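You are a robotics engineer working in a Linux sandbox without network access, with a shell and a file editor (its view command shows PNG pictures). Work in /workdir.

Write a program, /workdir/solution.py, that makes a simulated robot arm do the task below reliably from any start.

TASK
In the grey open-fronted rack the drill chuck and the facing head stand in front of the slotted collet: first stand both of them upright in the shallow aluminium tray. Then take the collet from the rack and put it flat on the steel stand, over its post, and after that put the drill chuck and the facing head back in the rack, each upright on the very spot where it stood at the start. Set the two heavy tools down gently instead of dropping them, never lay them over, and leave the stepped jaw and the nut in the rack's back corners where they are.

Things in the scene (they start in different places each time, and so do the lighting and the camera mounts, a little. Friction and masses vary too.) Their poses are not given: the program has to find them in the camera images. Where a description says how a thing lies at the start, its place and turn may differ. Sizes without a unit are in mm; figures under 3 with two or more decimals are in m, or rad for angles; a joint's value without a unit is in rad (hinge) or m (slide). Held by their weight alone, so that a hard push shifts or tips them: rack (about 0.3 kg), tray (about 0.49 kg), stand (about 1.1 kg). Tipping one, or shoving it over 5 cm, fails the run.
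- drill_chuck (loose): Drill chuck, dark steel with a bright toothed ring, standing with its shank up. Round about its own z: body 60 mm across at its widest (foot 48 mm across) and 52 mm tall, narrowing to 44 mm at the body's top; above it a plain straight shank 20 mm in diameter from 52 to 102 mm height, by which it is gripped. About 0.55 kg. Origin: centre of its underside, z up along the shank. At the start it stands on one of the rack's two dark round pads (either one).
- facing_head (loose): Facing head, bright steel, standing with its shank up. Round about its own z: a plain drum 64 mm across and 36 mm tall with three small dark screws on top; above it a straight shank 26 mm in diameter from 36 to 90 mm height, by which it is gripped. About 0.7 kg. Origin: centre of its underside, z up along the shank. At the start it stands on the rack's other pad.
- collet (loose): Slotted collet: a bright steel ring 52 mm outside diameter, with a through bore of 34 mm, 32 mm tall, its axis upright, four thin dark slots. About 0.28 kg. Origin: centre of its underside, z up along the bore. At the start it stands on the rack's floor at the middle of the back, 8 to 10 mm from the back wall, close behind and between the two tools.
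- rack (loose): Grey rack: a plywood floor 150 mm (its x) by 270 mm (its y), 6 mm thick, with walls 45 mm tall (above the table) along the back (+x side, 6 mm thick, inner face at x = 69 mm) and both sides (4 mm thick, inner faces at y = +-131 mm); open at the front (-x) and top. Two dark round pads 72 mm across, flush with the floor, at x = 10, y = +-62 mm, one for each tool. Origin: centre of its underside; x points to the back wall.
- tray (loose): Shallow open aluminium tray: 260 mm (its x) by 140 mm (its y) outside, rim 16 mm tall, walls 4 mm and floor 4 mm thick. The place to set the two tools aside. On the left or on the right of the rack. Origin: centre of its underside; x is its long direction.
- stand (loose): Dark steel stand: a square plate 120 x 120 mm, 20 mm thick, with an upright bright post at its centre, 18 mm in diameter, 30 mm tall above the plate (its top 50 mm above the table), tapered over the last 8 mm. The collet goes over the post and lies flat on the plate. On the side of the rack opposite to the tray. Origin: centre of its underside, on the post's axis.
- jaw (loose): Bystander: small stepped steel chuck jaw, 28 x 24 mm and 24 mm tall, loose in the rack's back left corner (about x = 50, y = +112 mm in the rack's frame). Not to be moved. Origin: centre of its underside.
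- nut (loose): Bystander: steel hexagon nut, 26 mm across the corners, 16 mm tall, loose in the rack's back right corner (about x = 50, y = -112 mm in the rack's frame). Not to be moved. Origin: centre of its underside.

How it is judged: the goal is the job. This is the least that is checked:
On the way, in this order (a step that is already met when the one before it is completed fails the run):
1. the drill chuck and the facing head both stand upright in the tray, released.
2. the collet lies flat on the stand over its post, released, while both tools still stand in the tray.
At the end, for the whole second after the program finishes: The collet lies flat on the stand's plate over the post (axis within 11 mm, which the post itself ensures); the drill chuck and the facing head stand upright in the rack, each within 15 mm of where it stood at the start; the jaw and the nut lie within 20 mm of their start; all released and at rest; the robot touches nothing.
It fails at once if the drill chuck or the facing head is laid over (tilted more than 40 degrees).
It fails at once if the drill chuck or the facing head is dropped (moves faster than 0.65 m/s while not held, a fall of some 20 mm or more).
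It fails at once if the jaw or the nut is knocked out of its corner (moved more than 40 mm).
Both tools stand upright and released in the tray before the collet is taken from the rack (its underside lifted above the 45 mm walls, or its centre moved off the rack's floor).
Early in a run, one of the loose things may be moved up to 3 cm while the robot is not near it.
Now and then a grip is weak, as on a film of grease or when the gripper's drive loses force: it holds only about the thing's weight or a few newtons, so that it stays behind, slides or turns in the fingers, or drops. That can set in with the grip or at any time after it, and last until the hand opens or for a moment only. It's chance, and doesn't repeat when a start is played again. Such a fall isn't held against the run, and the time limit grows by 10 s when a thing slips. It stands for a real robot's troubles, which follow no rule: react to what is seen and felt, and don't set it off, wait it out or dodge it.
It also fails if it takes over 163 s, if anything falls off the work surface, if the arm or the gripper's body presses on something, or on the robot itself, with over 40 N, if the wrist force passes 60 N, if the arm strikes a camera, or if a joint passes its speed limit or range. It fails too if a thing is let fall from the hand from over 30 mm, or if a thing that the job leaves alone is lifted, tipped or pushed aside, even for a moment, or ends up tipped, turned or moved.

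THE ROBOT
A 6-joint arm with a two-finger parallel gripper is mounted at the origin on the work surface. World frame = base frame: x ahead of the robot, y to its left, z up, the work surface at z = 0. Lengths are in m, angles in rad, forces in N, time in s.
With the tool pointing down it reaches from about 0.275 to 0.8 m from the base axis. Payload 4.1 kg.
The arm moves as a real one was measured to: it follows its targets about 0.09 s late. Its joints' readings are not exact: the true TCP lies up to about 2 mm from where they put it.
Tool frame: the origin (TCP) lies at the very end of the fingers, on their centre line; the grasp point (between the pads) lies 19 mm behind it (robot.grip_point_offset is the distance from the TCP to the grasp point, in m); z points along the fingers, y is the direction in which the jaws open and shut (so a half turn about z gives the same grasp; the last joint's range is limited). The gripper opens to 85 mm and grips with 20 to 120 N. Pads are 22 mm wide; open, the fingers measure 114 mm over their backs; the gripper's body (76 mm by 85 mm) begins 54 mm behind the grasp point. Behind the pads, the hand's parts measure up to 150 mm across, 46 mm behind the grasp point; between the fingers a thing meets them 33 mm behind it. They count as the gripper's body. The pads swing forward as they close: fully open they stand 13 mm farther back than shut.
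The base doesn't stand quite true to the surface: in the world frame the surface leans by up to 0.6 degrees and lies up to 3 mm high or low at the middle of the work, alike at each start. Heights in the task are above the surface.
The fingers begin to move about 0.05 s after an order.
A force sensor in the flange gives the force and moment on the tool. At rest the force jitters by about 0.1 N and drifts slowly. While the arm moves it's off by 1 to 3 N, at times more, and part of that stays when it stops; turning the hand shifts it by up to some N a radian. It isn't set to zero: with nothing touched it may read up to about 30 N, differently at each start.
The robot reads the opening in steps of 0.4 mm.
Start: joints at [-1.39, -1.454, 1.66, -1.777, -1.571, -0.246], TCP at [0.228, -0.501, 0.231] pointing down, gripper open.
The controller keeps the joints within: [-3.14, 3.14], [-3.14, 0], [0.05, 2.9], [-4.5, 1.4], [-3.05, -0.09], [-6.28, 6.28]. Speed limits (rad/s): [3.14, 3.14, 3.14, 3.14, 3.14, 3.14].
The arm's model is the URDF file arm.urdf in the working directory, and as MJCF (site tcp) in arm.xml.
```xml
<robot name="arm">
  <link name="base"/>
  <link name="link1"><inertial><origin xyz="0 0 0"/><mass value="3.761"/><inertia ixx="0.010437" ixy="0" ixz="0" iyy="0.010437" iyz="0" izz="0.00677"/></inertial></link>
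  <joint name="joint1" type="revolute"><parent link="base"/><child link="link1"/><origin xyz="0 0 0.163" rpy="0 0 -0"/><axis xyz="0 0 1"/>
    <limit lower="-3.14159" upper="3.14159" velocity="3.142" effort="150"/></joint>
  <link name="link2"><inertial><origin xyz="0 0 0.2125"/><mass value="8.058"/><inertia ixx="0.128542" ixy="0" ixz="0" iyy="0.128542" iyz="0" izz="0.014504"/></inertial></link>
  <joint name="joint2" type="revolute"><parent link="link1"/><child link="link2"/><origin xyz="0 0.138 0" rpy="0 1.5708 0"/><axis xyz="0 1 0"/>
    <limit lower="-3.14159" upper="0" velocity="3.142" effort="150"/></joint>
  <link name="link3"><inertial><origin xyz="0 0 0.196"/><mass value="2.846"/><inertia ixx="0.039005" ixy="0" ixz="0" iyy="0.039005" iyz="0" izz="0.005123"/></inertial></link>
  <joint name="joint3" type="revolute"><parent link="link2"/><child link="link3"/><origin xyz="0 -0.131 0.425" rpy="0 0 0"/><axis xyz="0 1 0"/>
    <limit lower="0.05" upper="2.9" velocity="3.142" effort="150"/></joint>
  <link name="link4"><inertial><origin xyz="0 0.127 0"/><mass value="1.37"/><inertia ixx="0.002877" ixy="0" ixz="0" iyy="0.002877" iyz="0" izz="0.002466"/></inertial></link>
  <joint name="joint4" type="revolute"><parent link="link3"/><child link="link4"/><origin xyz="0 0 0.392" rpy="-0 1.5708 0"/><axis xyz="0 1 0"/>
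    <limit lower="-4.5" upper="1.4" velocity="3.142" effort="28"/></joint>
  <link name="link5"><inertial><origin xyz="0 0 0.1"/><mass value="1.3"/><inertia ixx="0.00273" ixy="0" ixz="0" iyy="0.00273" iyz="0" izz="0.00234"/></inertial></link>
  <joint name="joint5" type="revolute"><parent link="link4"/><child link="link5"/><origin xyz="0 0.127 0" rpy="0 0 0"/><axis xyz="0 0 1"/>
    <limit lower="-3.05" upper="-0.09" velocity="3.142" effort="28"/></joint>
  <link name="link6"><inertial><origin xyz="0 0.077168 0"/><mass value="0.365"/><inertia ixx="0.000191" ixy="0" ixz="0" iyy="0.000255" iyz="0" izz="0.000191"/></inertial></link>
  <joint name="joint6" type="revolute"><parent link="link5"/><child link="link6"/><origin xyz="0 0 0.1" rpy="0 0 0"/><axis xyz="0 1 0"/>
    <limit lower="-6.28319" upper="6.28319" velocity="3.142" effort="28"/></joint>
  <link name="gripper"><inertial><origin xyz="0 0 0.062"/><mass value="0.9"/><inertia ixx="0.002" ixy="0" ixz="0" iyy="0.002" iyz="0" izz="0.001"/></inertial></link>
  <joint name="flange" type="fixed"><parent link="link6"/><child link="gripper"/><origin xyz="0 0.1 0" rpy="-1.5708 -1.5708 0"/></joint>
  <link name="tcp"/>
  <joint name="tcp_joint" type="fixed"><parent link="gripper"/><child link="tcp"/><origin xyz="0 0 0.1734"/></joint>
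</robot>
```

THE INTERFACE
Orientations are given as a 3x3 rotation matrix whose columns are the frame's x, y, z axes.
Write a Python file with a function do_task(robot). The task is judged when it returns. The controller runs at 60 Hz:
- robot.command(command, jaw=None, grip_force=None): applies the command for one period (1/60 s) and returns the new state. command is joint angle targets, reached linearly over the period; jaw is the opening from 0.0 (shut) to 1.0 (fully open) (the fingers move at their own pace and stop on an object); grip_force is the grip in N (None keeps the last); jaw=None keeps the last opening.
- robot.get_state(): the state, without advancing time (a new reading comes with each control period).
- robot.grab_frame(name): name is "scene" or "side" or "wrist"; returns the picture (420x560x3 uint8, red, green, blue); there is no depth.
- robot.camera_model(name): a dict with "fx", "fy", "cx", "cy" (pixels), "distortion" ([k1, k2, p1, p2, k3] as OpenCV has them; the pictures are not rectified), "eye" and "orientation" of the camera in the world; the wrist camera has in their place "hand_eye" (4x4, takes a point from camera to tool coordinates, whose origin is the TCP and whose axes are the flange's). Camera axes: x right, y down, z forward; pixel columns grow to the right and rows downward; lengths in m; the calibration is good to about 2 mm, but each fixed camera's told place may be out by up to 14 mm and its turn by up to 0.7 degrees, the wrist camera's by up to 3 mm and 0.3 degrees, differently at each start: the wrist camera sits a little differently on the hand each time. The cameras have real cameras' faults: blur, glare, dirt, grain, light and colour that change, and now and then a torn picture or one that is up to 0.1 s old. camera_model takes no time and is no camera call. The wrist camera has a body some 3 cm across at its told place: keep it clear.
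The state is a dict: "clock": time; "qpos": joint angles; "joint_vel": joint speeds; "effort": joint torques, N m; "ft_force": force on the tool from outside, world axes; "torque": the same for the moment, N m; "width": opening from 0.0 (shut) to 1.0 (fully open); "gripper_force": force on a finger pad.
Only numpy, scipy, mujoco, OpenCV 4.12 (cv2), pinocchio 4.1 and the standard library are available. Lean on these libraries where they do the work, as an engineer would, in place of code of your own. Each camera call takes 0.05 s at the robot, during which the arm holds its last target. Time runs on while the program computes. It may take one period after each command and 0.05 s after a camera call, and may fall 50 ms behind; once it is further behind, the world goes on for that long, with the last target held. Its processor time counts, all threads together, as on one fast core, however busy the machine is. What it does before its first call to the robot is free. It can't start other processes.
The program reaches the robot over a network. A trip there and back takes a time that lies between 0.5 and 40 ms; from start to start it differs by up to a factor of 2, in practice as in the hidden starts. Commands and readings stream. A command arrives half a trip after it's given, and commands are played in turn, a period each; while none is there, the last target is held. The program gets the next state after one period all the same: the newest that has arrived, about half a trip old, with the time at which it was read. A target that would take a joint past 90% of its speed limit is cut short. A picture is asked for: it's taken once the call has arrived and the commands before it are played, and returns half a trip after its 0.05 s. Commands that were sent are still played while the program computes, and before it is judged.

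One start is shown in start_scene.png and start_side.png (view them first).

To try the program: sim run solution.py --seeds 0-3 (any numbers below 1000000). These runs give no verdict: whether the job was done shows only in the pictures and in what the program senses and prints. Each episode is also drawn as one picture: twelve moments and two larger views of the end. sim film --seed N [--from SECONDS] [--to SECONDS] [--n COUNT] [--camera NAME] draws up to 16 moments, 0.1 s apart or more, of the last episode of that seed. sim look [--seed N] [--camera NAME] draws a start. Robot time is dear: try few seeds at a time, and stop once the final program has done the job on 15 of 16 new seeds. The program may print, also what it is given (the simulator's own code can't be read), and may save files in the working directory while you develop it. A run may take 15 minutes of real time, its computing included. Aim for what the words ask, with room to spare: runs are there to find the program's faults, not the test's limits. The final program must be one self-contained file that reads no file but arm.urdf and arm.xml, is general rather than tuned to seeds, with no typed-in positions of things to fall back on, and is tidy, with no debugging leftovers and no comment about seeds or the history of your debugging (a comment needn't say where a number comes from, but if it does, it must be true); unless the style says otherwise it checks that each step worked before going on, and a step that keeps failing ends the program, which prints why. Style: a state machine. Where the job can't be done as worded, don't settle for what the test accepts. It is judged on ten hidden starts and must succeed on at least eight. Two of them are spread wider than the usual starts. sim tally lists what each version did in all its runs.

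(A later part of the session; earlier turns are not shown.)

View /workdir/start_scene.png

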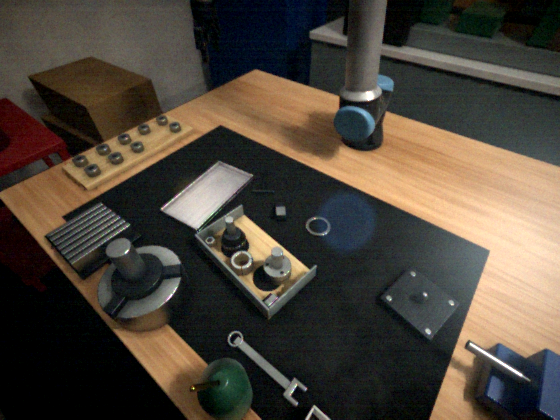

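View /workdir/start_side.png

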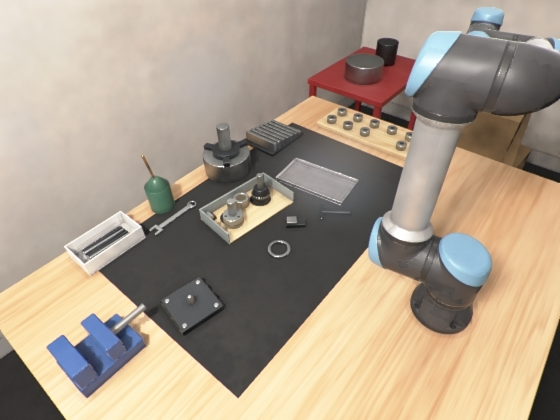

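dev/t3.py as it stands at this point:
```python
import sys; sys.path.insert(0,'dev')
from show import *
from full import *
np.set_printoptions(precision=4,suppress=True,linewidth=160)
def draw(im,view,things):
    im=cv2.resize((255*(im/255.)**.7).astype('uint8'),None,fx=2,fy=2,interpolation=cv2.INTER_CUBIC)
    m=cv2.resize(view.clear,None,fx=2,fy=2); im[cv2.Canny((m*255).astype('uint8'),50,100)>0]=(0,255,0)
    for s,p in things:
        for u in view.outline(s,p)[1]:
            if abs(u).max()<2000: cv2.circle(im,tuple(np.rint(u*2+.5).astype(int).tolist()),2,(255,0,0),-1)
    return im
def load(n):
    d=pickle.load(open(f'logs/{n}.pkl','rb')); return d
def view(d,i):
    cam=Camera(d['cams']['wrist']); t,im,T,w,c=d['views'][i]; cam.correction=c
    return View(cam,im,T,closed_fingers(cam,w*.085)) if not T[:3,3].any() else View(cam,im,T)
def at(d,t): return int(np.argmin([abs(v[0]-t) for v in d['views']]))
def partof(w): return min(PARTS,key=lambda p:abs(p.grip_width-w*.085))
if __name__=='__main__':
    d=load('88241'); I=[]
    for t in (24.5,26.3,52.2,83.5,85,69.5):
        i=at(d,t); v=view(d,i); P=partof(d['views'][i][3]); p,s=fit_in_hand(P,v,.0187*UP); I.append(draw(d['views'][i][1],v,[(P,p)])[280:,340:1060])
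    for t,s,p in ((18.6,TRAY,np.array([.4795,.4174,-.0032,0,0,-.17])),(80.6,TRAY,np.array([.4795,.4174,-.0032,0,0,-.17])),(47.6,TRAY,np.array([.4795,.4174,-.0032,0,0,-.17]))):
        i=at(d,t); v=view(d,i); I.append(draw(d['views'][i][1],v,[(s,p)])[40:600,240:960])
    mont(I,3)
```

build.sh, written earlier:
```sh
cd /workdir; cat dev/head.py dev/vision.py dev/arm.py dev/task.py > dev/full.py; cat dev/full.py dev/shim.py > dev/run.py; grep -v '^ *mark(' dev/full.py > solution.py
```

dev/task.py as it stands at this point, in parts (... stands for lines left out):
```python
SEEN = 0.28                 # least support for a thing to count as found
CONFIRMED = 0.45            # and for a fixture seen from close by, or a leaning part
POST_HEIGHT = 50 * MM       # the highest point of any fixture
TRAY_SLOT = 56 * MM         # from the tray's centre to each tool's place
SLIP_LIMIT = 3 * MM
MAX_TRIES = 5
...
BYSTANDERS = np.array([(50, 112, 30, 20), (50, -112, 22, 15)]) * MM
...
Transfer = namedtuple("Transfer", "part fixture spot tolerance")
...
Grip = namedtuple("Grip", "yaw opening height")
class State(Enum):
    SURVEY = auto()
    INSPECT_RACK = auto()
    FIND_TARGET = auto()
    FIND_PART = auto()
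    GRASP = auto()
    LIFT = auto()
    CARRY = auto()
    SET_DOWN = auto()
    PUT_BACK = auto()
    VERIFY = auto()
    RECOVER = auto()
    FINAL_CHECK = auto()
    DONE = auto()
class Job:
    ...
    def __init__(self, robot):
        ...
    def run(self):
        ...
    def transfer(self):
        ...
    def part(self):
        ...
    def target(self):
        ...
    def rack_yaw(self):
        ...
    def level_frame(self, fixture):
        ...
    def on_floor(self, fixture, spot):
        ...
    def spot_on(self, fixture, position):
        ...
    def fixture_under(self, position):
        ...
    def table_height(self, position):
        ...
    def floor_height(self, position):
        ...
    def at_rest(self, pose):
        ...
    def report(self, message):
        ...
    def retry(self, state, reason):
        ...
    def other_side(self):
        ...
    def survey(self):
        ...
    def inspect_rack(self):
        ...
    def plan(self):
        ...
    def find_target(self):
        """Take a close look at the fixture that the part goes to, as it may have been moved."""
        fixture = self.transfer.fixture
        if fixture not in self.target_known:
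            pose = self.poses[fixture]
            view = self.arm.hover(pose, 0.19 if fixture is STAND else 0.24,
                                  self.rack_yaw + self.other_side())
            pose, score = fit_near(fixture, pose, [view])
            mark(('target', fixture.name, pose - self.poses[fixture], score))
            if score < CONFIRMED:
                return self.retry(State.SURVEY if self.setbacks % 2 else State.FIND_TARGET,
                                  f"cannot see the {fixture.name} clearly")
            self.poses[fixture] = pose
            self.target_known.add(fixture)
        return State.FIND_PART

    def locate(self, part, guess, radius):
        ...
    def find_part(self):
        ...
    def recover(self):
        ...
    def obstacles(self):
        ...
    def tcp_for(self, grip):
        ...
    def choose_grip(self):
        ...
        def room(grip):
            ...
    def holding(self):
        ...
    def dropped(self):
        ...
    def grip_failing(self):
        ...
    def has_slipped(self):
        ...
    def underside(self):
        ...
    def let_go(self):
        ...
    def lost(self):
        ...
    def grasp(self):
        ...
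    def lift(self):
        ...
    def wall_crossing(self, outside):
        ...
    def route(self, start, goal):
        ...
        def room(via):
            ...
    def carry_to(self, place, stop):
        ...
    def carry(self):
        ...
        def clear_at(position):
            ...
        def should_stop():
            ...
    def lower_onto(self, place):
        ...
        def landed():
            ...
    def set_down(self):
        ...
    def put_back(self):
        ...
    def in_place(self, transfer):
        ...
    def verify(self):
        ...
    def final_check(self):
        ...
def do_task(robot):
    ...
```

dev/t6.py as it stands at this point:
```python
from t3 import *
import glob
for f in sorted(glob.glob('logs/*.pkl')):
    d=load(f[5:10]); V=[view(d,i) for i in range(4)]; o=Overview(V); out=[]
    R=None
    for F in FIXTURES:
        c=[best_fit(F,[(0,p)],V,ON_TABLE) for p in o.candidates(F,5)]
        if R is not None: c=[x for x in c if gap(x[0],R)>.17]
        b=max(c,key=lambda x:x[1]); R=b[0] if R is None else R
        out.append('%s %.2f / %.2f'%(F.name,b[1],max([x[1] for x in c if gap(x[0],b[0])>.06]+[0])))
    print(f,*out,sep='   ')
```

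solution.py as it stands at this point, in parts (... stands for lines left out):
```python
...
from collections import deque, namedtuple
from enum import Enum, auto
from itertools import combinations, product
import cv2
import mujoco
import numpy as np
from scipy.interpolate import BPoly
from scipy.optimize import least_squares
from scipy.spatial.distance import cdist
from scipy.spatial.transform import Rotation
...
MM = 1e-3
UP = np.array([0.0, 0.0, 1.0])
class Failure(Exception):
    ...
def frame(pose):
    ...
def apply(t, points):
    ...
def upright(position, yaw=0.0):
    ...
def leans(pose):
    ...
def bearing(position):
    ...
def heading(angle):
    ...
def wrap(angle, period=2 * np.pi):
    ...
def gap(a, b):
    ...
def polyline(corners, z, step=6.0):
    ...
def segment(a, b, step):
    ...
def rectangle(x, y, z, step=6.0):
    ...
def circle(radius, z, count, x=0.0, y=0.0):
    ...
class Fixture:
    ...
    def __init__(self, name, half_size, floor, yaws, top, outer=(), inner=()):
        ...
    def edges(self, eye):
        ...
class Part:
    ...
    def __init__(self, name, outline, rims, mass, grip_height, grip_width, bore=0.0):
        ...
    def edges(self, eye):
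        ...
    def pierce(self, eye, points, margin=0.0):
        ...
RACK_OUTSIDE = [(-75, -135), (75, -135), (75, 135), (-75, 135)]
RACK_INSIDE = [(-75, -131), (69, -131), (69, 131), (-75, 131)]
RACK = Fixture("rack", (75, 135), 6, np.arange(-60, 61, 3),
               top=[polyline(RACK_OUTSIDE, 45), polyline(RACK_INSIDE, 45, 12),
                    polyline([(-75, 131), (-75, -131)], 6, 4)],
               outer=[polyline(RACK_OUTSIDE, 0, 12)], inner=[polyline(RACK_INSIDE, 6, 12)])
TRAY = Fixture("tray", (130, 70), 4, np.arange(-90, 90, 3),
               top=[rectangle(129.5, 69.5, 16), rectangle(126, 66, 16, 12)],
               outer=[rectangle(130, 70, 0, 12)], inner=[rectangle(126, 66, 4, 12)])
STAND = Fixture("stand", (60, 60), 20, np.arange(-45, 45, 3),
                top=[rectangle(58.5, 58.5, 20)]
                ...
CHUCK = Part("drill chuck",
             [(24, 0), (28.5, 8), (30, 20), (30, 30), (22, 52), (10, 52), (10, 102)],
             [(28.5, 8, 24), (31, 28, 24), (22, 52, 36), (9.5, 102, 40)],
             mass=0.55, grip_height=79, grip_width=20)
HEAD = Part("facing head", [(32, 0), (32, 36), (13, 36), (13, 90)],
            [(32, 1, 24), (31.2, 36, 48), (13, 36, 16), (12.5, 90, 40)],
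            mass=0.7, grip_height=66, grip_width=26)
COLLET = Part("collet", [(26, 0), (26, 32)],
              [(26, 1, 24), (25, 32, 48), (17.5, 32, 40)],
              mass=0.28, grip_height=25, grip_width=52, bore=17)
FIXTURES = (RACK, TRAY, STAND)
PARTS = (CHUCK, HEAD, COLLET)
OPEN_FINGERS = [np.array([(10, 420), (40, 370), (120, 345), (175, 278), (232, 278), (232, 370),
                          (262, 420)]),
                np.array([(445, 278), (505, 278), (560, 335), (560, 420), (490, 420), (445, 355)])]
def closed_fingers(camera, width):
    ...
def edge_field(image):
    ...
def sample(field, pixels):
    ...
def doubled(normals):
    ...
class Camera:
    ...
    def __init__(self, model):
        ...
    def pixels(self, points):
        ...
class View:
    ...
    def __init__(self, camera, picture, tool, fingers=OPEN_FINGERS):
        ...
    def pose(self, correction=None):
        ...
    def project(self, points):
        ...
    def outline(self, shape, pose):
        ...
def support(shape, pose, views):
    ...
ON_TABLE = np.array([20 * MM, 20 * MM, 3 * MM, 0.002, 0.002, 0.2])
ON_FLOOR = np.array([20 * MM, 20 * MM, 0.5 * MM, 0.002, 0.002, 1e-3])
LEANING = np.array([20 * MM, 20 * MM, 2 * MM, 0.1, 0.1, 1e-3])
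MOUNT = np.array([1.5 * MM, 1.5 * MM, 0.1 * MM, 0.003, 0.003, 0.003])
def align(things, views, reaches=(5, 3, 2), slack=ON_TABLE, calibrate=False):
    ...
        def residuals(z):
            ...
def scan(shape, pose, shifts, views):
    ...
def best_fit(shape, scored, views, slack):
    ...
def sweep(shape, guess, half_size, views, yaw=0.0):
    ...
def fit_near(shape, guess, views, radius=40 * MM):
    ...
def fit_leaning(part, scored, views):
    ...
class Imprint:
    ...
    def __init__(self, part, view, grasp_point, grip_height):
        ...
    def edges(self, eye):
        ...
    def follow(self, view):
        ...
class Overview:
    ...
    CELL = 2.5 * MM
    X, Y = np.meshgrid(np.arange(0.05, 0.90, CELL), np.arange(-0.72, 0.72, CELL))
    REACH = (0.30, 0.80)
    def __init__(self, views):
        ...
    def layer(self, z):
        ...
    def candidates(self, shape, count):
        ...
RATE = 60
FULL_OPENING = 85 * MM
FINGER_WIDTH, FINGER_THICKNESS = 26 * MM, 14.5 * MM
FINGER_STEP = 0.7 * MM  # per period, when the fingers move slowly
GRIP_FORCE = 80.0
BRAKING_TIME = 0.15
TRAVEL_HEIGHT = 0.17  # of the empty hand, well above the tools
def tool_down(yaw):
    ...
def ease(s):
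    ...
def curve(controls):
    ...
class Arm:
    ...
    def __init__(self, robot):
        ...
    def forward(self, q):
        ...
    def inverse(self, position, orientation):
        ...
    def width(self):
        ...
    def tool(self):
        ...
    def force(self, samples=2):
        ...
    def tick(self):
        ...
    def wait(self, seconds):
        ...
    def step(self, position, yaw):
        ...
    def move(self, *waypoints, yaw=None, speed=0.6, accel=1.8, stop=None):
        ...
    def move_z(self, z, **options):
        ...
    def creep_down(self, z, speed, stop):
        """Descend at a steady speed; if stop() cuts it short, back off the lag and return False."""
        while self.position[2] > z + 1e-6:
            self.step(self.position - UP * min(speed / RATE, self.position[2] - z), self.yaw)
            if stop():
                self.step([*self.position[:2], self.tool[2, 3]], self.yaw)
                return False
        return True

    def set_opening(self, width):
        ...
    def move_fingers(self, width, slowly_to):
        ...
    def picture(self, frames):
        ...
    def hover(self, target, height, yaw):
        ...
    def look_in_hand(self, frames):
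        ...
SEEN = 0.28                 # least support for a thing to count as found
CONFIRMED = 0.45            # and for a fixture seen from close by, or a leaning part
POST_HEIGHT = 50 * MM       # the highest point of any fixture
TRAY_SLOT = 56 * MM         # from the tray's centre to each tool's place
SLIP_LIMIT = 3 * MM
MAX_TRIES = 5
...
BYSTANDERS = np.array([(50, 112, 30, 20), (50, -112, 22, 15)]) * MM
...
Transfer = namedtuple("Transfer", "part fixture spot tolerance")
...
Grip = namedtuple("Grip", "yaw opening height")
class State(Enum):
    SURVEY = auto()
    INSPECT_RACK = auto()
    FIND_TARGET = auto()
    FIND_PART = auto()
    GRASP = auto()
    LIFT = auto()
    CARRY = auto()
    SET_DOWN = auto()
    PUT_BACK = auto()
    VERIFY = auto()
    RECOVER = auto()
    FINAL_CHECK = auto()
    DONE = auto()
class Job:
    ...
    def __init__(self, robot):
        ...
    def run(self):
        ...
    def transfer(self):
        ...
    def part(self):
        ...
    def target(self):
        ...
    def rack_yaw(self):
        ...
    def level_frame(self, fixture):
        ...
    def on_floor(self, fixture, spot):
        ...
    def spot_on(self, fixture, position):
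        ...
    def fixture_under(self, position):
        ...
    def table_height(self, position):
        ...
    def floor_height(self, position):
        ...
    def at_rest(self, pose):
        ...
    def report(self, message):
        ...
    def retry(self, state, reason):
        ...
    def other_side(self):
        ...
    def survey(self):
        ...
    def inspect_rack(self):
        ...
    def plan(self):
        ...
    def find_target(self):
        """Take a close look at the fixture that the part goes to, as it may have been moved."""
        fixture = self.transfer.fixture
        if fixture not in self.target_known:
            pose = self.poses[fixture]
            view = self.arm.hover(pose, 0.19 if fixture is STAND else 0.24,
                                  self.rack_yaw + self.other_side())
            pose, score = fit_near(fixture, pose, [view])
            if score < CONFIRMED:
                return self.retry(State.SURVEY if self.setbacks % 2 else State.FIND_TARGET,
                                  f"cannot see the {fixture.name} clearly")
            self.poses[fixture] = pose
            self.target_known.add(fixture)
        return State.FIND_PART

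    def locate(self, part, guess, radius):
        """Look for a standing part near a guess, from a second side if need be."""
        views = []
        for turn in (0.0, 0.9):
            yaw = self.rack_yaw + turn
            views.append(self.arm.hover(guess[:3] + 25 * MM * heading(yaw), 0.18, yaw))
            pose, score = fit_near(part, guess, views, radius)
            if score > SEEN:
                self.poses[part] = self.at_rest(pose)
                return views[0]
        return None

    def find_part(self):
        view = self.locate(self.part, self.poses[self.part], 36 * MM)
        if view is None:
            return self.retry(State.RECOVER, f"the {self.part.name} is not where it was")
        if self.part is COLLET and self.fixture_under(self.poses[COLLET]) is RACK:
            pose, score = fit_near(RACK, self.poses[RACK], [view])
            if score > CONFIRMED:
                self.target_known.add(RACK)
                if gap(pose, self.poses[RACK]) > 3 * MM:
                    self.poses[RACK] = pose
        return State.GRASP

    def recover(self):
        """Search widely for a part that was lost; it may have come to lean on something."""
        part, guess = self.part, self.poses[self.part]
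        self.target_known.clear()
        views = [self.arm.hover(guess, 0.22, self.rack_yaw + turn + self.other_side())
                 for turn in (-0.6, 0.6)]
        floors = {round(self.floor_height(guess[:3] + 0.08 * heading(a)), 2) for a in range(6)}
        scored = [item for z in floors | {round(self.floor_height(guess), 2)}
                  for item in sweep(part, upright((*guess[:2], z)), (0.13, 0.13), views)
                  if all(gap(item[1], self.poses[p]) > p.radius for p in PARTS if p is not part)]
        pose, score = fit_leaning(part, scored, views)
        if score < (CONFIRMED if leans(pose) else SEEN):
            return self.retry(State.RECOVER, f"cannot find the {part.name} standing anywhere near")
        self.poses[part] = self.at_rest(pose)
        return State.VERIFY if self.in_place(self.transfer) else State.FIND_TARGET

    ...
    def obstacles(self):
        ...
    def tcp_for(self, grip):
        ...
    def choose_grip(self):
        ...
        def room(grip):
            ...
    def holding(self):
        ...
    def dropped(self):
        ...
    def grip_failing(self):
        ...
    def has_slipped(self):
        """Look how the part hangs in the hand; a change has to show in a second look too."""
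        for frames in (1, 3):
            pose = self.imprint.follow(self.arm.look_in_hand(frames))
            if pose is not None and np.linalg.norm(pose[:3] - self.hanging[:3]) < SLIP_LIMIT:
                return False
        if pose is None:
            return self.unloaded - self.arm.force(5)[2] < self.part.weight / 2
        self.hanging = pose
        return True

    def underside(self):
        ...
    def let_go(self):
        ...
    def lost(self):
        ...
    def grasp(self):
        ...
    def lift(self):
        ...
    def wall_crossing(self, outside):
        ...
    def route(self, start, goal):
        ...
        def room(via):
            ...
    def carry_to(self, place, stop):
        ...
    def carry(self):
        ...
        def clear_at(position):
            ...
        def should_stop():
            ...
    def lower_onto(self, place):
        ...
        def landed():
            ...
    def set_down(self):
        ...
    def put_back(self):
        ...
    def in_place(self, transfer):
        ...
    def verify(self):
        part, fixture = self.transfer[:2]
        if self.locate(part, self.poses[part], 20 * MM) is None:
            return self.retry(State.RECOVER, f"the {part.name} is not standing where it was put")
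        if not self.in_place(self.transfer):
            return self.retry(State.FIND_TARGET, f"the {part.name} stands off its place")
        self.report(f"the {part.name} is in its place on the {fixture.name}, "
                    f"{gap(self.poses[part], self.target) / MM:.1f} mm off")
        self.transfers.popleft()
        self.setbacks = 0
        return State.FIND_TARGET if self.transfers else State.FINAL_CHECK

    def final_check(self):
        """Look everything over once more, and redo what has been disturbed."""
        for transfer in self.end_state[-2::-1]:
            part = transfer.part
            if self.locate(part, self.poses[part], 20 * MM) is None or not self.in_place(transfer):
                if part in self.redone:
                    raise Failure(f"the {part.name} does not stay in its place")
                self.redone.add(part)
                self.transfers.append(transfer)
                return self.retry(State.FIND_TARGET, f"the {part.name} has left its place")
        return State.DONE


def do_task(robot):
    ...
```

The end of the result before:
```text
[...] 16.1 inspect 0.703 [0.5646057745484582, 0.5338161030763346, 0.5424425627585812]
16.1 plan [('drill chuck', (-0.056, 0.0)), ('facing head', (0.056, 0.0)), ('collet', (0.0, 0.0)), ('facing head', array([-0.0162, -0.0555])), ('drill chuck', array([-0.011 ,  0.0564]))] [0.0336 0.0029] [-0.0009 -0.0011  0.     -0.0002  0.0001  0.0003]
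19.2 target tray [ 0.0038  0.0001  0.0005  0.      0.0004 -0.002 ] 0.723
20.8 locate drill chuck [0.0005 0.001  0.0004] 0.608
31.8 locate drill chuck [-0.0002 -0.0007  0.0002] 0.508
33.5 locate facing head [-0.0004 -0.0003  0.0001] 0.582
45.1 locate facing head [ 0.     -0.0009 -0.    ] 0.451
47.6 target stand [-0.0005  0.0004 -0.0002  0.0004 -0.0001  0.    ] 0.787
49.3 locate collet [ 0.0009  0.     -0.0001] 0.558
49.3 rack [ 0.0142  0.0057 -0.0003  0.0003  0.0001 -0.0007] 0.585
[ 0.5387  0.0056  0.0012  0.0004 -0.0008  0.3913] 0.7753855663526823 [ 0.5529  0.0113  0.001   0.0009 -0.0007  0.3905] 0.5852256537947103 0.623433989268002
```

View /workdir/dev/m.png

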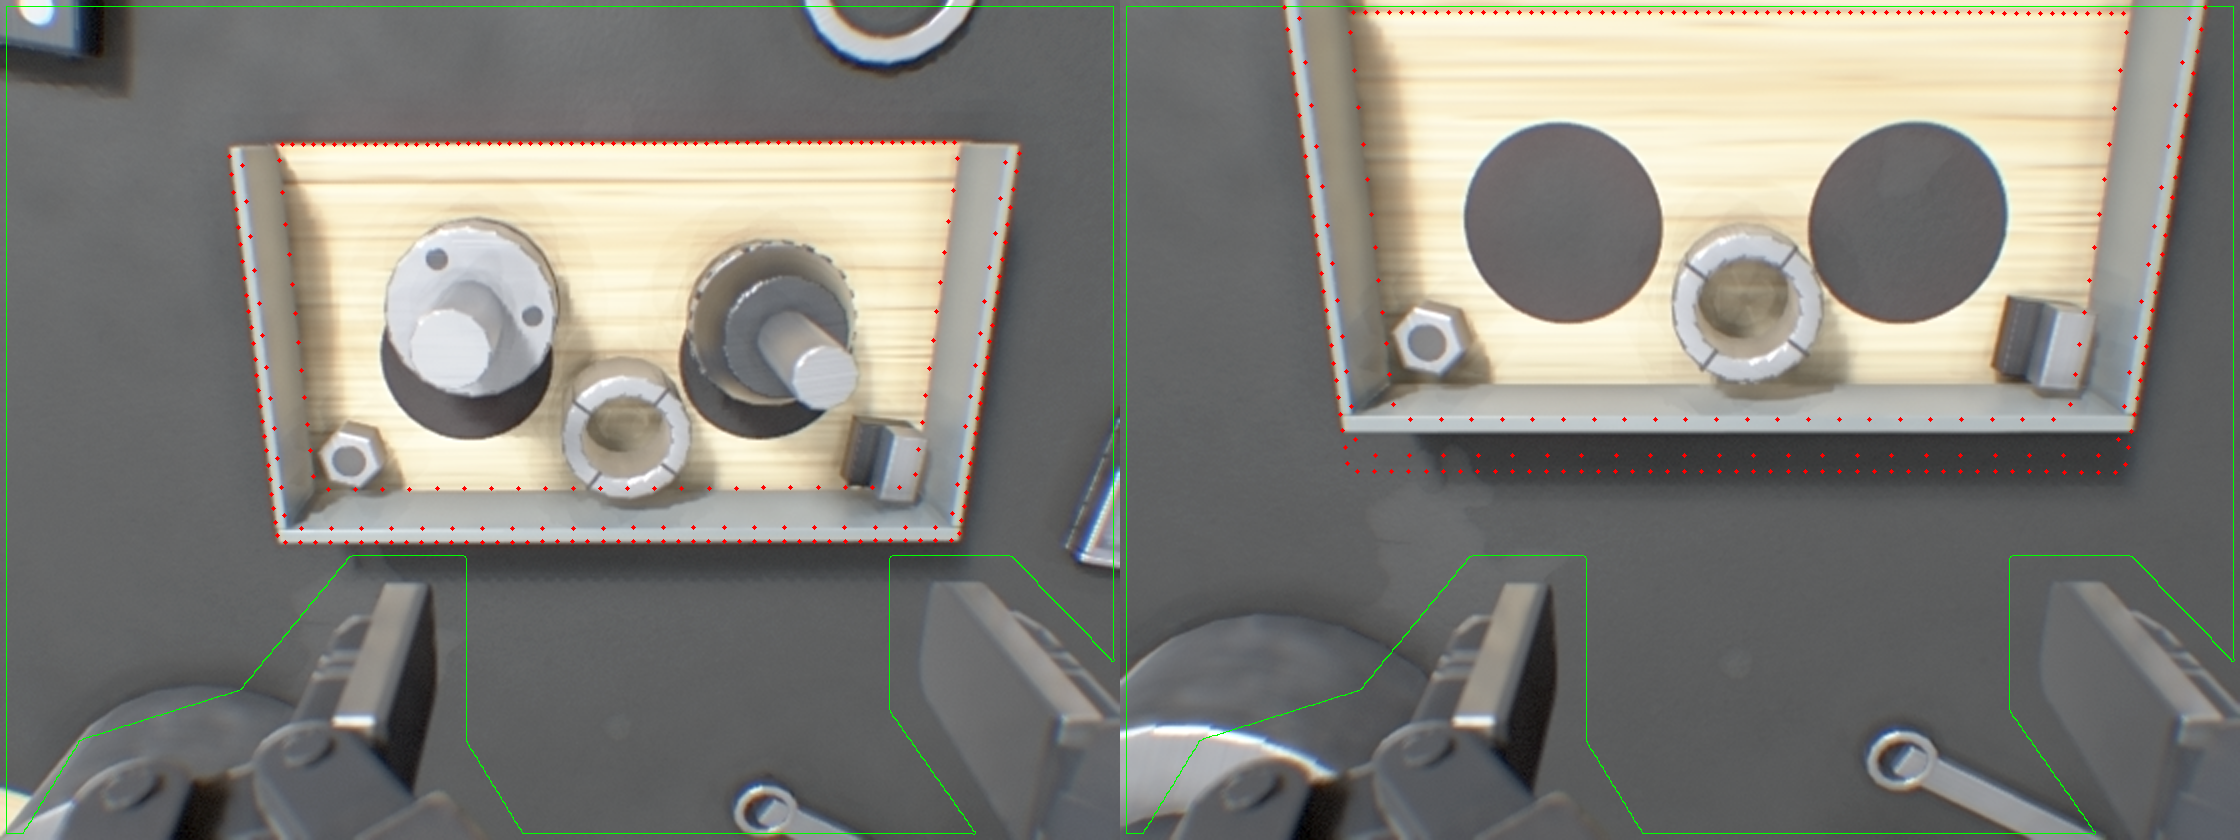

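```bash
cd /workdir; python3 - <<'E'
s=open('dev/task.py').read()
a=s.index("        view = self.locate(self.part"); b=s.index("    def recover")
s=s[:a]+'''        if not self.locate(self.part, self.poses[self.part], 36 * MM):
            return self.retry(State.RECOVER, f"the {self.part.name} is not where it was")
        return State.GRASP

'''+s[b:]
s=s.replace("                return views[0]\n        return None","                return True\n        return False")
s=s.replace("if self.locate(part, self.poses[part], 20 * MM) is None:","if not self.locate(part, self.poses[part], 20 * MM):").replace("if self.locate(part, self.poses[part], 20 * MM) is None or not self.in_place(transfer):","if not (self.locate(part, self.poses[part], 20 * MM) and self.in_place(transfer)):")
s=s.replace('''            self.poses[fixture] = pose
            self.target_known''','''            # The rack was measured from three sides; only a clearly better fit overrules that.
            if fixture is not RACK or score > support(RACK, self.poses[RACK], [view]) + 0.15:
                self.poses[fixture] = pose
            self.target_known''')
s=s.replace("pose - self.poses[fixture], score))","pose - self.poses[fixture], score, support(fixture, self.poses[fixture], [view])))")
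open('dev/task.py','w').write(s)
E
sh dev/build.sh; cat > dev/t8.py <<'E'
from t3 import *
import glob
rng=np.random.default_rng(0)
for f in sorted(glob.glob('logs/*.pkl')):
    d=load(f[5:10]); m=[m for t,m in d['marks'] if m[0]=='survey']
    if not m: continue
    V=[view(d,i) for i in (4,5,6)]
    for v in V: v.camera=V[0].camera
    V[0].camera.correction=d['views'][-1][4]
    R,s=fit_near(RACK,m[0][1][0][0],V); out=[]
    for v in V[1:2]*3:
        p,s=fit_near(RACK,R+np.r_[rng.uniform(-.02,.02,2),0,0,0,0],[v]); out.append('%.1fmm %.2f/%.2f'%(gap(p,R)*1e3,s,support(RACK,R,[v])))
    print(f,*out,sep='   ')
E
(cd dev; OMP_NUM_THREADS=1 python3 t8.py); awk 'length>100' solution.py; sim run solution.py --seeds 111 | grep -v "printed\|drawn"; sim tally solution.py | tail -1
```

```text
logs/09749.pkl   0.1mm 0.81/0.80   0.1mm 0.81/0.80   0.1mm 0.80/0.80
logs/14233.pkl   0.1mm 0.81/0.81   0.0mm 0.82/0.81   0.1mm 0.81/0.81
logs/17289.pkl   0.0mm 0.82/0.82   0.0mm 0.82/0.82   0.0mm 0.82/0.82
logs/19537.pkl   0.1mm 0.77/0.77   0.1mm 0.77/0.77   0.1mm 0.77/0.77
logs/19789.pkl   0.1mm 0.84/0.83   0.1mm 0.84/0.83   0.1mm 0.84/0.83
logs/21566.pkl   0.1mm 0.76/0.76   0.1mm 0.76/0.76   0.1mm 0.76/0.76
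logs/36808.pkl   0.0mm 0.79/0.79   0.0mm 0.79/0.79   0.0mm 0.79/0.79
logs/39361.pkl   0.0mm 0.81/0.81   0.0mm 0.81/0.81   0.0mm 0.81/0.81
logs/47314.pkl   0.1mm 0.81/0.81   0.1mm 0.81/0.81   0.1mm 0.81/0.81
logs/52078.pkl   0.0mm 0.79/0.79   0.0mm 0.79/0.79   0.0mm 0.79/0.79
logs/54996.pkl   0.1mm 0.83/0.83   0.1mm 0.83/0.83   0.1mm 0.83/0.83
logs/56256.pkl   0.0mm 0.79/0.79   0.0mm 0.79/0.79   0.1mm 0.79/0.79
logs/67794.pkl   0.0mm 0.80/0.80   0.0mm 0.80/0.80   0.1mm 0.80/0.80
logs/81170.pkl   0.1mm 0.81/0.81   0.1mm 0.81/0.81   0.1mm 0.81/0.81
logs/88241.pkl   0.0mm 0.81/0.81   0.0mm 0.81/0.81   0.0mm 0.81/0.81
logs/89912.pkl   0.1mm 0.84/0.84   0.1mm 0.85/0.84   0.1mm 0.84/0.84
seed 111: ran (91.05 s, 5.46 s of it while the program computed)
  peaks (forces smoothed over 0.04 s; joint_speed as a share of its limit): {'wrist_N': 12.53, 'joint_speed': 0.68}
    [ 31.6 s] the drill chuck is in its place on the tray, 0.7 mm off
    [ 45.0 s] the facing head is in its place on the tray, 0.9 mm off
    [ 59.8 s] the collet is in its place on the stand, 0.2 mm off
    [ 74.7 s] the facing head is in its place on the rack, 0.2 mm off
    [ 87.2 s] the drill chuck is in its place on the rack, 0.3 mm off
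    [ 89.7 s] done
1 run
version 16, solution.py as it stands: 1 runs, on seeds 111; peak wrist force 12 N, highest fall 0 mm, largest shift of a thing to be left alone 1 mm
```

```bash
cd /workdir; sim run solution.py --seeds 200-207 > a.txt; grep -v "printed\|drawn\|in its place on the tray" a.txt; sim tally solution.py | tail -1
```

```text
seed 200: ran (92.22 s, 5.56 s of it while the program computed)
  peaks (forces smoothed over 0.04 s; joint_speed as a share of its limit): {'wrist_N': 9.46, 'joint_speed': 0.68}
    [ 60.9 s] the collet is in its place on the stand, 0.5 mm off
    [ 75.7 s] the facing head is in its place on the rack, 0.4 mm off
    [ 88.0 s] the drill chuck is in its place on the rack, 4.0 mm off
    [ 90.9 s] done
seed 201: ran (99.75 s, 5.64 s of it while the program computed)
  peaks (forces smoothed over 0.04 s; joint_speed as a share of its limit): {'wrist_N': 8.7, 'joint_speed': 0.68}
    [ 64.9 s] the collet is in its place on the stand, 0.5 mm off
    [ 81.4 s] the drill chuck is in its place on the rack, 0.3 mm off
    [ 95.8 s] the facing head is in its place on the rack, 0.8 mm off
    [ 98.4 s] done
seed 202: ran (95.45 s, 5.51 s of it while the program computed)
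  peaks (forces smoothed over 0.04 s; joint_speed as a share of its limit): {'wrist_N': 9.94, 'joint_speed': 0.7}
    [ 62.8 s] the collet is in its place on the stand, 0.6 mm off
    [ 77.9 s] the facing head is in its place on the rack, 0.4 mm off
    [ 91.3 s] the drill chuck is in its place on the rack, 0.3 mm off
    [ 94.1 s] done
seed 203: ran (100.8 s, 5.4 s of it while the program computed)
  peaks (forces smoothed over 0.04 s; joint_speed as a share of its limit): {'wrist_N': 9.61, 'joint_speed': 0.68}
    [ 65.5 s] the collet is in its place on the stand, 0.1 mm off
    [ 82.0 s] the drill chuck is in its place on the rack, 0.4 mm off
    [ 96.8 s] the facing head is in its place on the rack, 1.0 mm off
    [ 99.5 s] done
seed 204: ran (99.73 s, 5.46 s of it while the program computed)
  peaks (forces smoothed over 0.04 s; joint_speed as a share of its limit): {'wrist_N': 8.39, 'joint_speed': 0.68}
    [ 65.0 s] the collet is in its place on the stand, 0.6 mm off
    [ 81.2 s] the drill chuck is in its place on the rack, 0.3 mm off
    [ 95.6 s] the facing head is in its place on the rack, 0.3 mm off
    [ 98.4 s] done
seed 205: ran (101.01 s, 5.53 s of it while the program computed)
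  peaks (forces smoothed over 0.04 s; joint_speed as a share of its limit): {'wrist_N': 8.99, 'joint_speed': 0.68}
    [ 65.8 s] the collet is in its place on the stand, 0.6 mm off
    [ 82.3 s] the drill chuck is in its place on the rack, 0.2 mm off
    [ 96.8 s] the facing head is in its place on the rack, 0.4 mm off
    [ 99.7 s] done
seed 206: ran (99.01 s, 5.67 s of it while the program computed)
  peaks (forces smoothed over 0.04 s; joint_speed as a share of its limit): {'wrist_N': 10.07, 'joint_speed': 0.7}
    [ 64.5 s] the collet is in its place on the stand, 0.4 mm off
    [ 80.6 s] the facing head is in its place on the rack, 0.4 mm off
    [ 95.2 s] the drill chuck is in its place on the rack, 0.4 mm off
    [ 97.7 s] done
seed 207: ran (94.38 s, 5.65 s of it while the program computed)
  peaks (forces smoothed over 0.04 s; joint_speed as a share of its limit): {'wrist_N': 9.14, 'joint_speed': 0.68}
    [ 62.3 s] the collet is in its place on the stand, 0.7 mm off
    [ 77.4 s] the drill chuck is in its place on the rack, 0.4 mm off
    [ 90.2 s] the facing head is in its place on the rack, 0.3 mm off
    [ 93.1 s] done
8 run
version 16, solution.py as it stands: 9 runs, on seeds 111,200-207; peak wrist force 12 N, highest fall 0 mm, largest shift of a thing to be left alone 4 mm
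```

```bash
cd /workdir; sim run solution.py --seeds 208-215 > b.txt; grep -v "printed\|drawn\|in its place on the tray" b.txt; sim tally solution.py | tail -1; grep -h "tray," a.txt b.txt | awk '{print $(NF-2)}' | sort -n | tail -3; python3 - <<'E'
import cv2,glob,numpy as np
I=[]
for s in range(200,216):
    im=cv2.imread(sorted(glob.glob(f'pics/film_*_{s}.png'))[-1],0).astype('f')
    a,b=im[55:210,50:260],im[505:660,950:1160]
    t=cv2.resize(np.dstack([b,b,a]),None,fx=2.7,fy=2.7,interpolation=cv2.INTER_CUBIC).clip(0,255).astype('uint8'); cv2.putText(t,str(s),(5,25),0,.9,(0,255,255),2); I.append(t)
cv2.imwrite('dev/m.png',np.vstack([np.hstack(I[i:i+4]) for i in range(0,16,4)]))
E
grep -n "mark(\|seed\|pickle" solution.py; wc -l solution.py
```

View /workdir/dev/m.png

```text
seed 208: ran (93.54 s, 5.77 s of it while the program computed)
  peaks (forces smoothed over 0.04 s; joint_speed as a share of its limit): {'wrist_N': 12.16, 'joint_speed': 0.68}
    [ 61.2 s] the collet is in its place on the stand, 0.4 mm off
    [ 76.3 s] the facing head is in its place on the rack, 0.3 mm off
    [ 89.6 s] the drill chuck is in its place on the rack, 0.1 mm off
    [ 92.2 s] done
seed 209: ran (103.25 s, 8.56 s of it while the program computed)
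  peaks (forces smoothed over 0.04 s; joint_speed as a share of its limit): {'wrist_N': 9.13, 'joint_speed': 0.69}
    [  7.5 s] cannot make out the rack, the tray and the stand
    [ 71.7 s] the collet is in its place on the stand, 0.7 mm off
    [ 86.4 s] the drill chuck is in its place on the rack, 0.4 mm off
    [ 99.4 s] the facing head is in its place on the rack, 0.2 mm off
    [101.9 s] done
seed 210: ran (115.78 s, 10.5 s of it while the program computed)
  peaks (forces smoothed over 0.04 s; joint_speed as a share of its limit): {'wrist_N': 10.55, 'joint_speed': 0.68}
    [ 20.0 s] cannot see the tray clearly
    [ 21.4 s] cannot see the tray clearly
    [ 82.7 s] the collet is in its place on the stand, 0.8 mm off
    [ 98.2 s] the facing head is in its place on the rack, 0.4 mm off
    [111.7 s] the drill chuck is in its place on the rack, 0.2 mm off
    [114.5 s] done
seed 211: ran (96.92 s, 5.34 s of it while the program computed)
  peaks (forces smoothed over 0.04 s; joint_speed as a share of its limit): {'wrist_N': 9.86, 'joint_speed': 0.68}
    [ 63.1 s] the collet is in its place on the stand, 0.3 mm off
    [ 79.1 s] the facing head is in its place on the rack, 0.2 mm off
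    [ 93.1 s] the drill chuck is in its place on the rack, 0.8 mm off
    [ 95.6 s] done
seed 212: ran (92.67 s, 5.82 s of it while the program computed)
  peaks (forces smoothed over 0.04 s; joint_speed as a share of its limit): {'wrist_N': 12.82, 'joint_speed': 0.7}
    [ 60.8 s] the collet is in its place on the stand, 0.5 mm off
    [ 75.6 s] the facing head is in its place on the rack, 0.5 mm off
    [ 88.7 s] the drill chuck is in its place on the rack, 0.1 mm off
    [ 91.4 s] done
seed 213: ran (97.68 s, 5.46 s of it while the program computed)
  peaks (forces smoothed over 0.04 s; joint_speed as a share of its limit): {'wrist_N': 11.44, 'joint_speed': 0.68}
    [ 63.4 s] the collet is in its place on the stand, 0.4 mm off
    [ 79.3 s] the drill chuck is in its place on the rack, 0.3 mm off
    [ 93.7 s] the facing head is in its place on the rack, 0.6 mm off
    [ 96.4 s] done
seed 214: ran (109.34 s, 5.32 s of it while the program computed)
  peaks (forces smoothed over 0.04 s; joint_speed as a share of its limit): {'wrist_N': 11.73, 'joint_speed': 0.69}
    [ 55.9 s] the grip on the collet is slipping
    [ 62.1 s] the grip on the collet is slipping
    [ 76.0 s] the collet is in its place on the stand, 0.9 mm off
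    [ 91.6 s] the drill chuck is in its place on the rack, 0.6 mm off
    [105.3 s] the facing head is in its place on the rack, 0.5 mm off
    [108.0 s] done
seed 215: ran (97.92 s, 5.44 s of it while the program computed)
  peaks (forces smoothed over 0.04 s; joint_speed as a share of its limit): {'wrist_N': 11.19, 'joint_speed': 0.68}
    [ 63.7 s] the collet is in its place on the stand, 0.3 mm off
    [ 79.9 s] the facing head is in its place on the rack, 0.5 mm off
    [ 94.1 s] the drill chuck is in its place on the rack, 0.3 mm off
    [ 96.6 s] done
8 run
version 16, solution.py as it stands: 17 runs, on seeds 111,200-215; peak wrist force 13 N, highest fall 0 mm, largest shift of a thing to be left alone 4 mm
1.0
1.8
4.2
1072 solution.py
```

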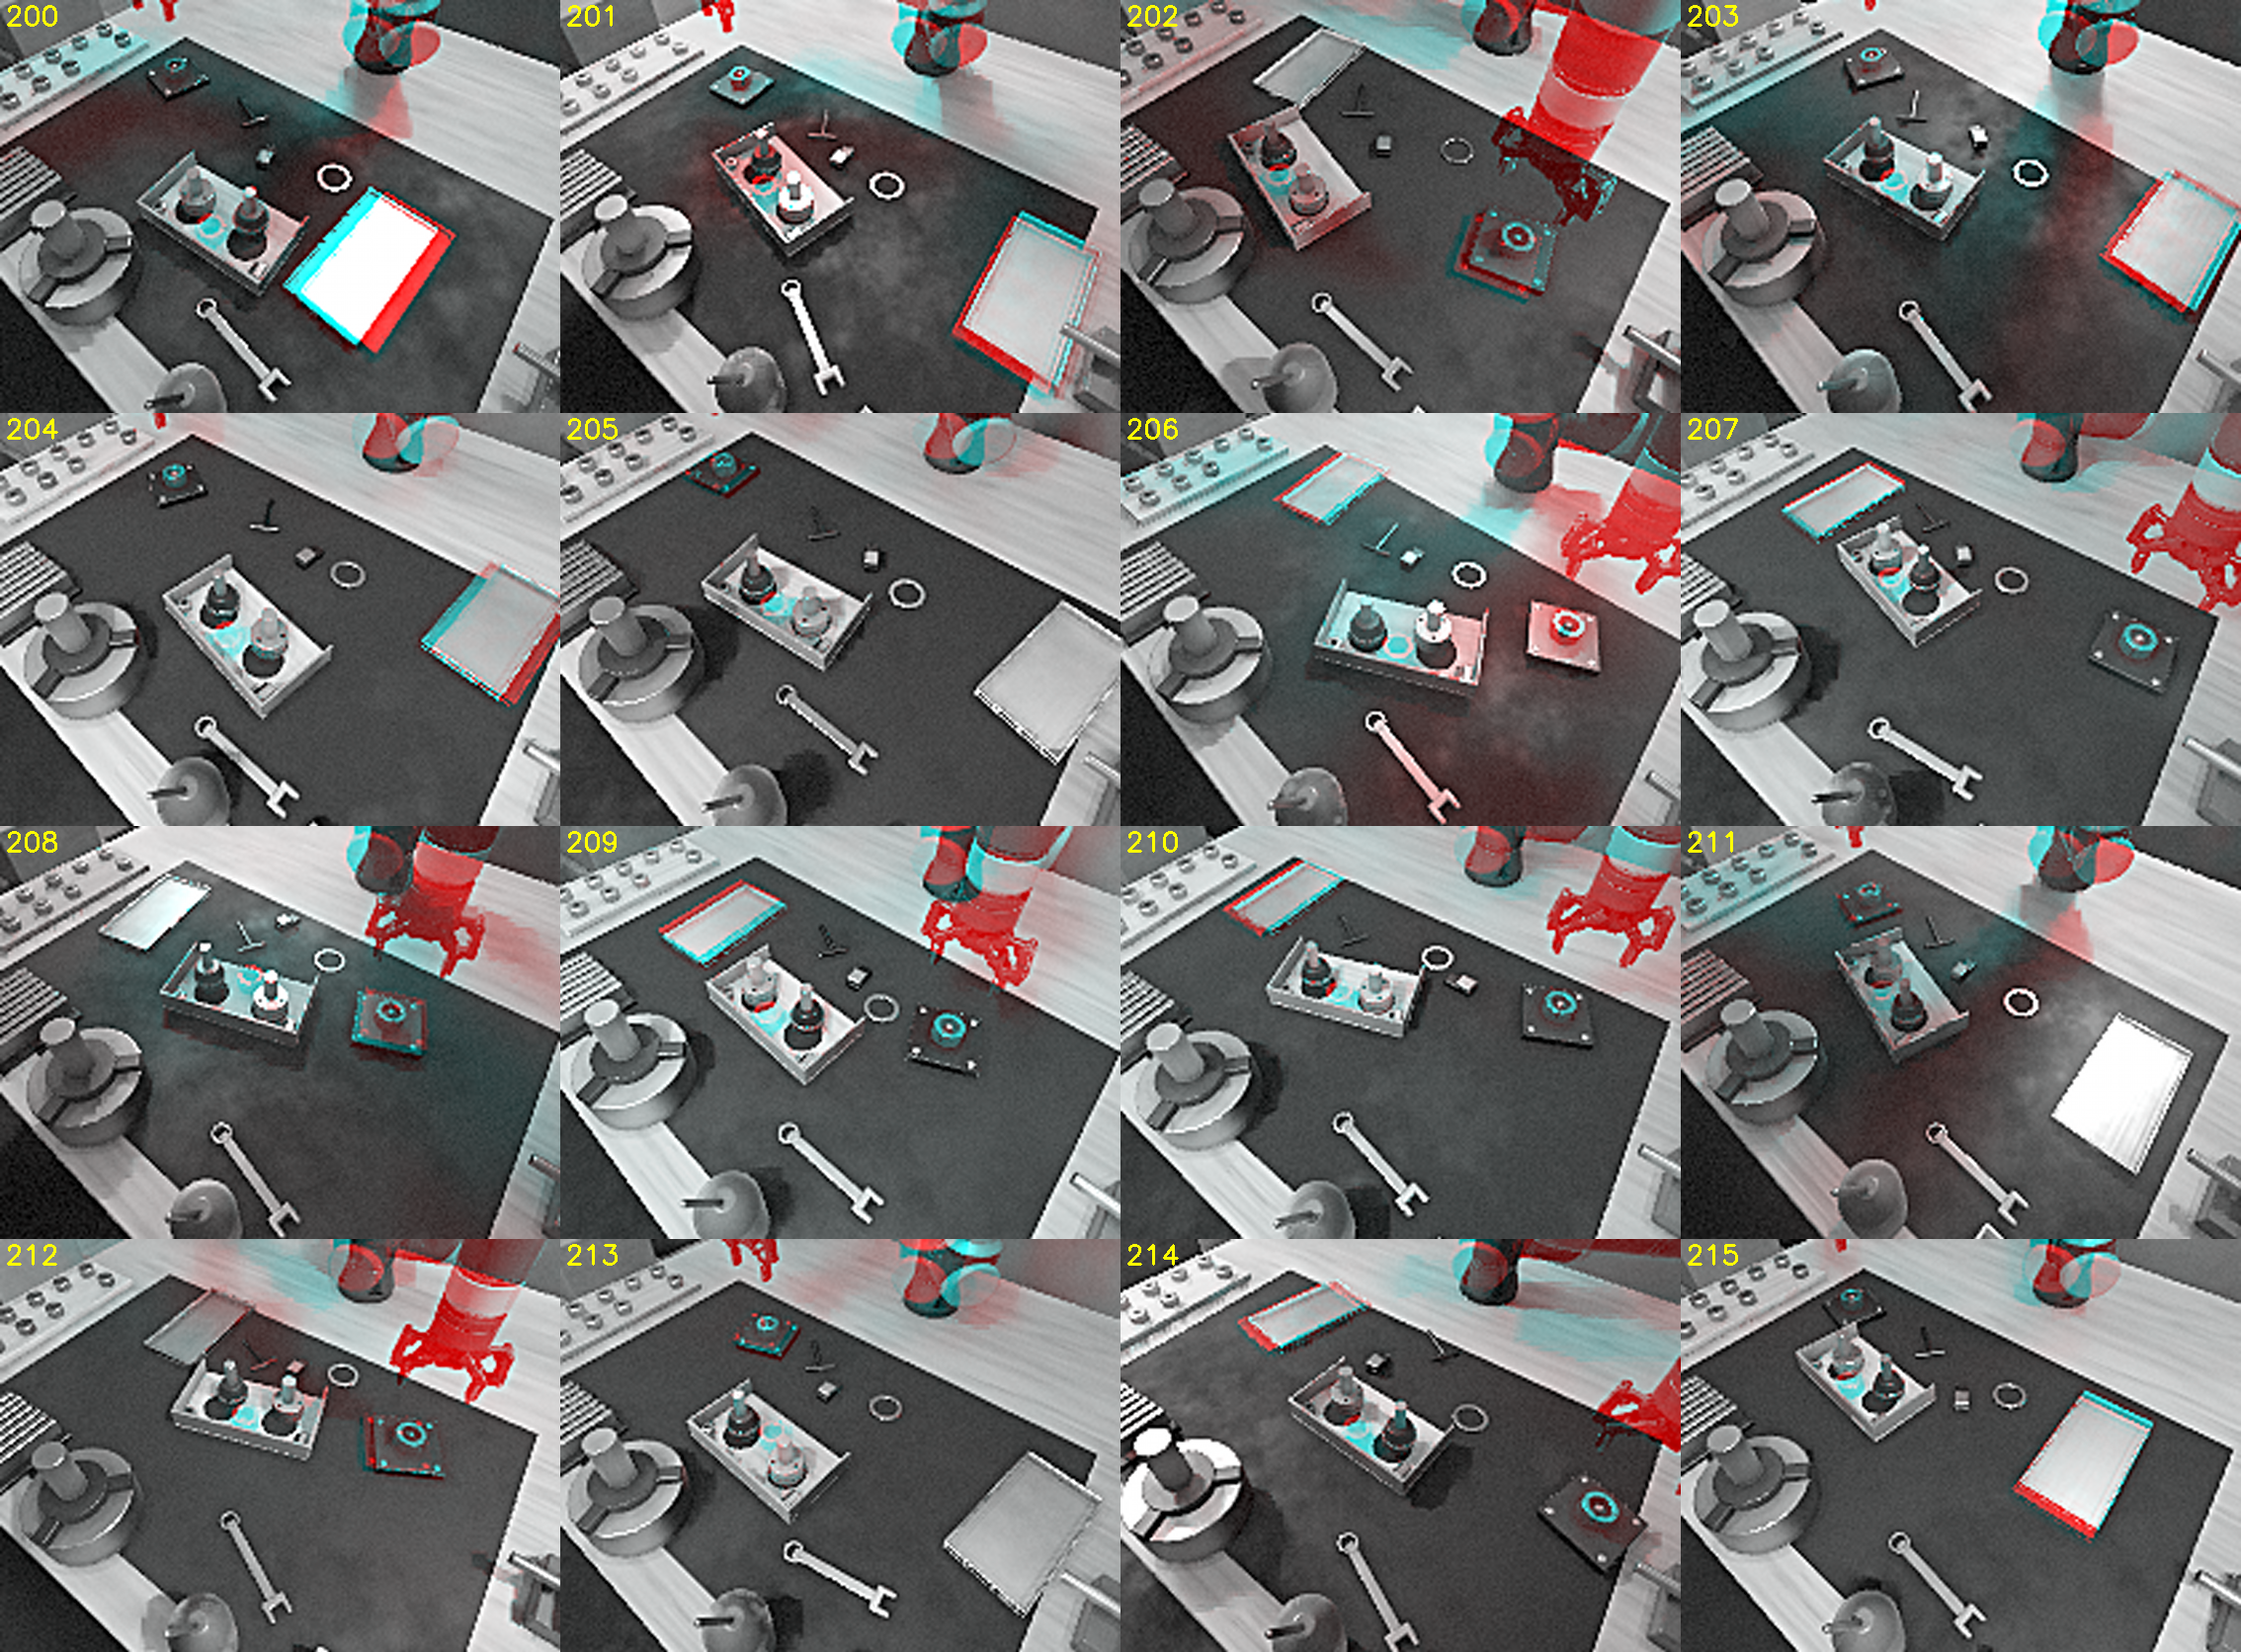

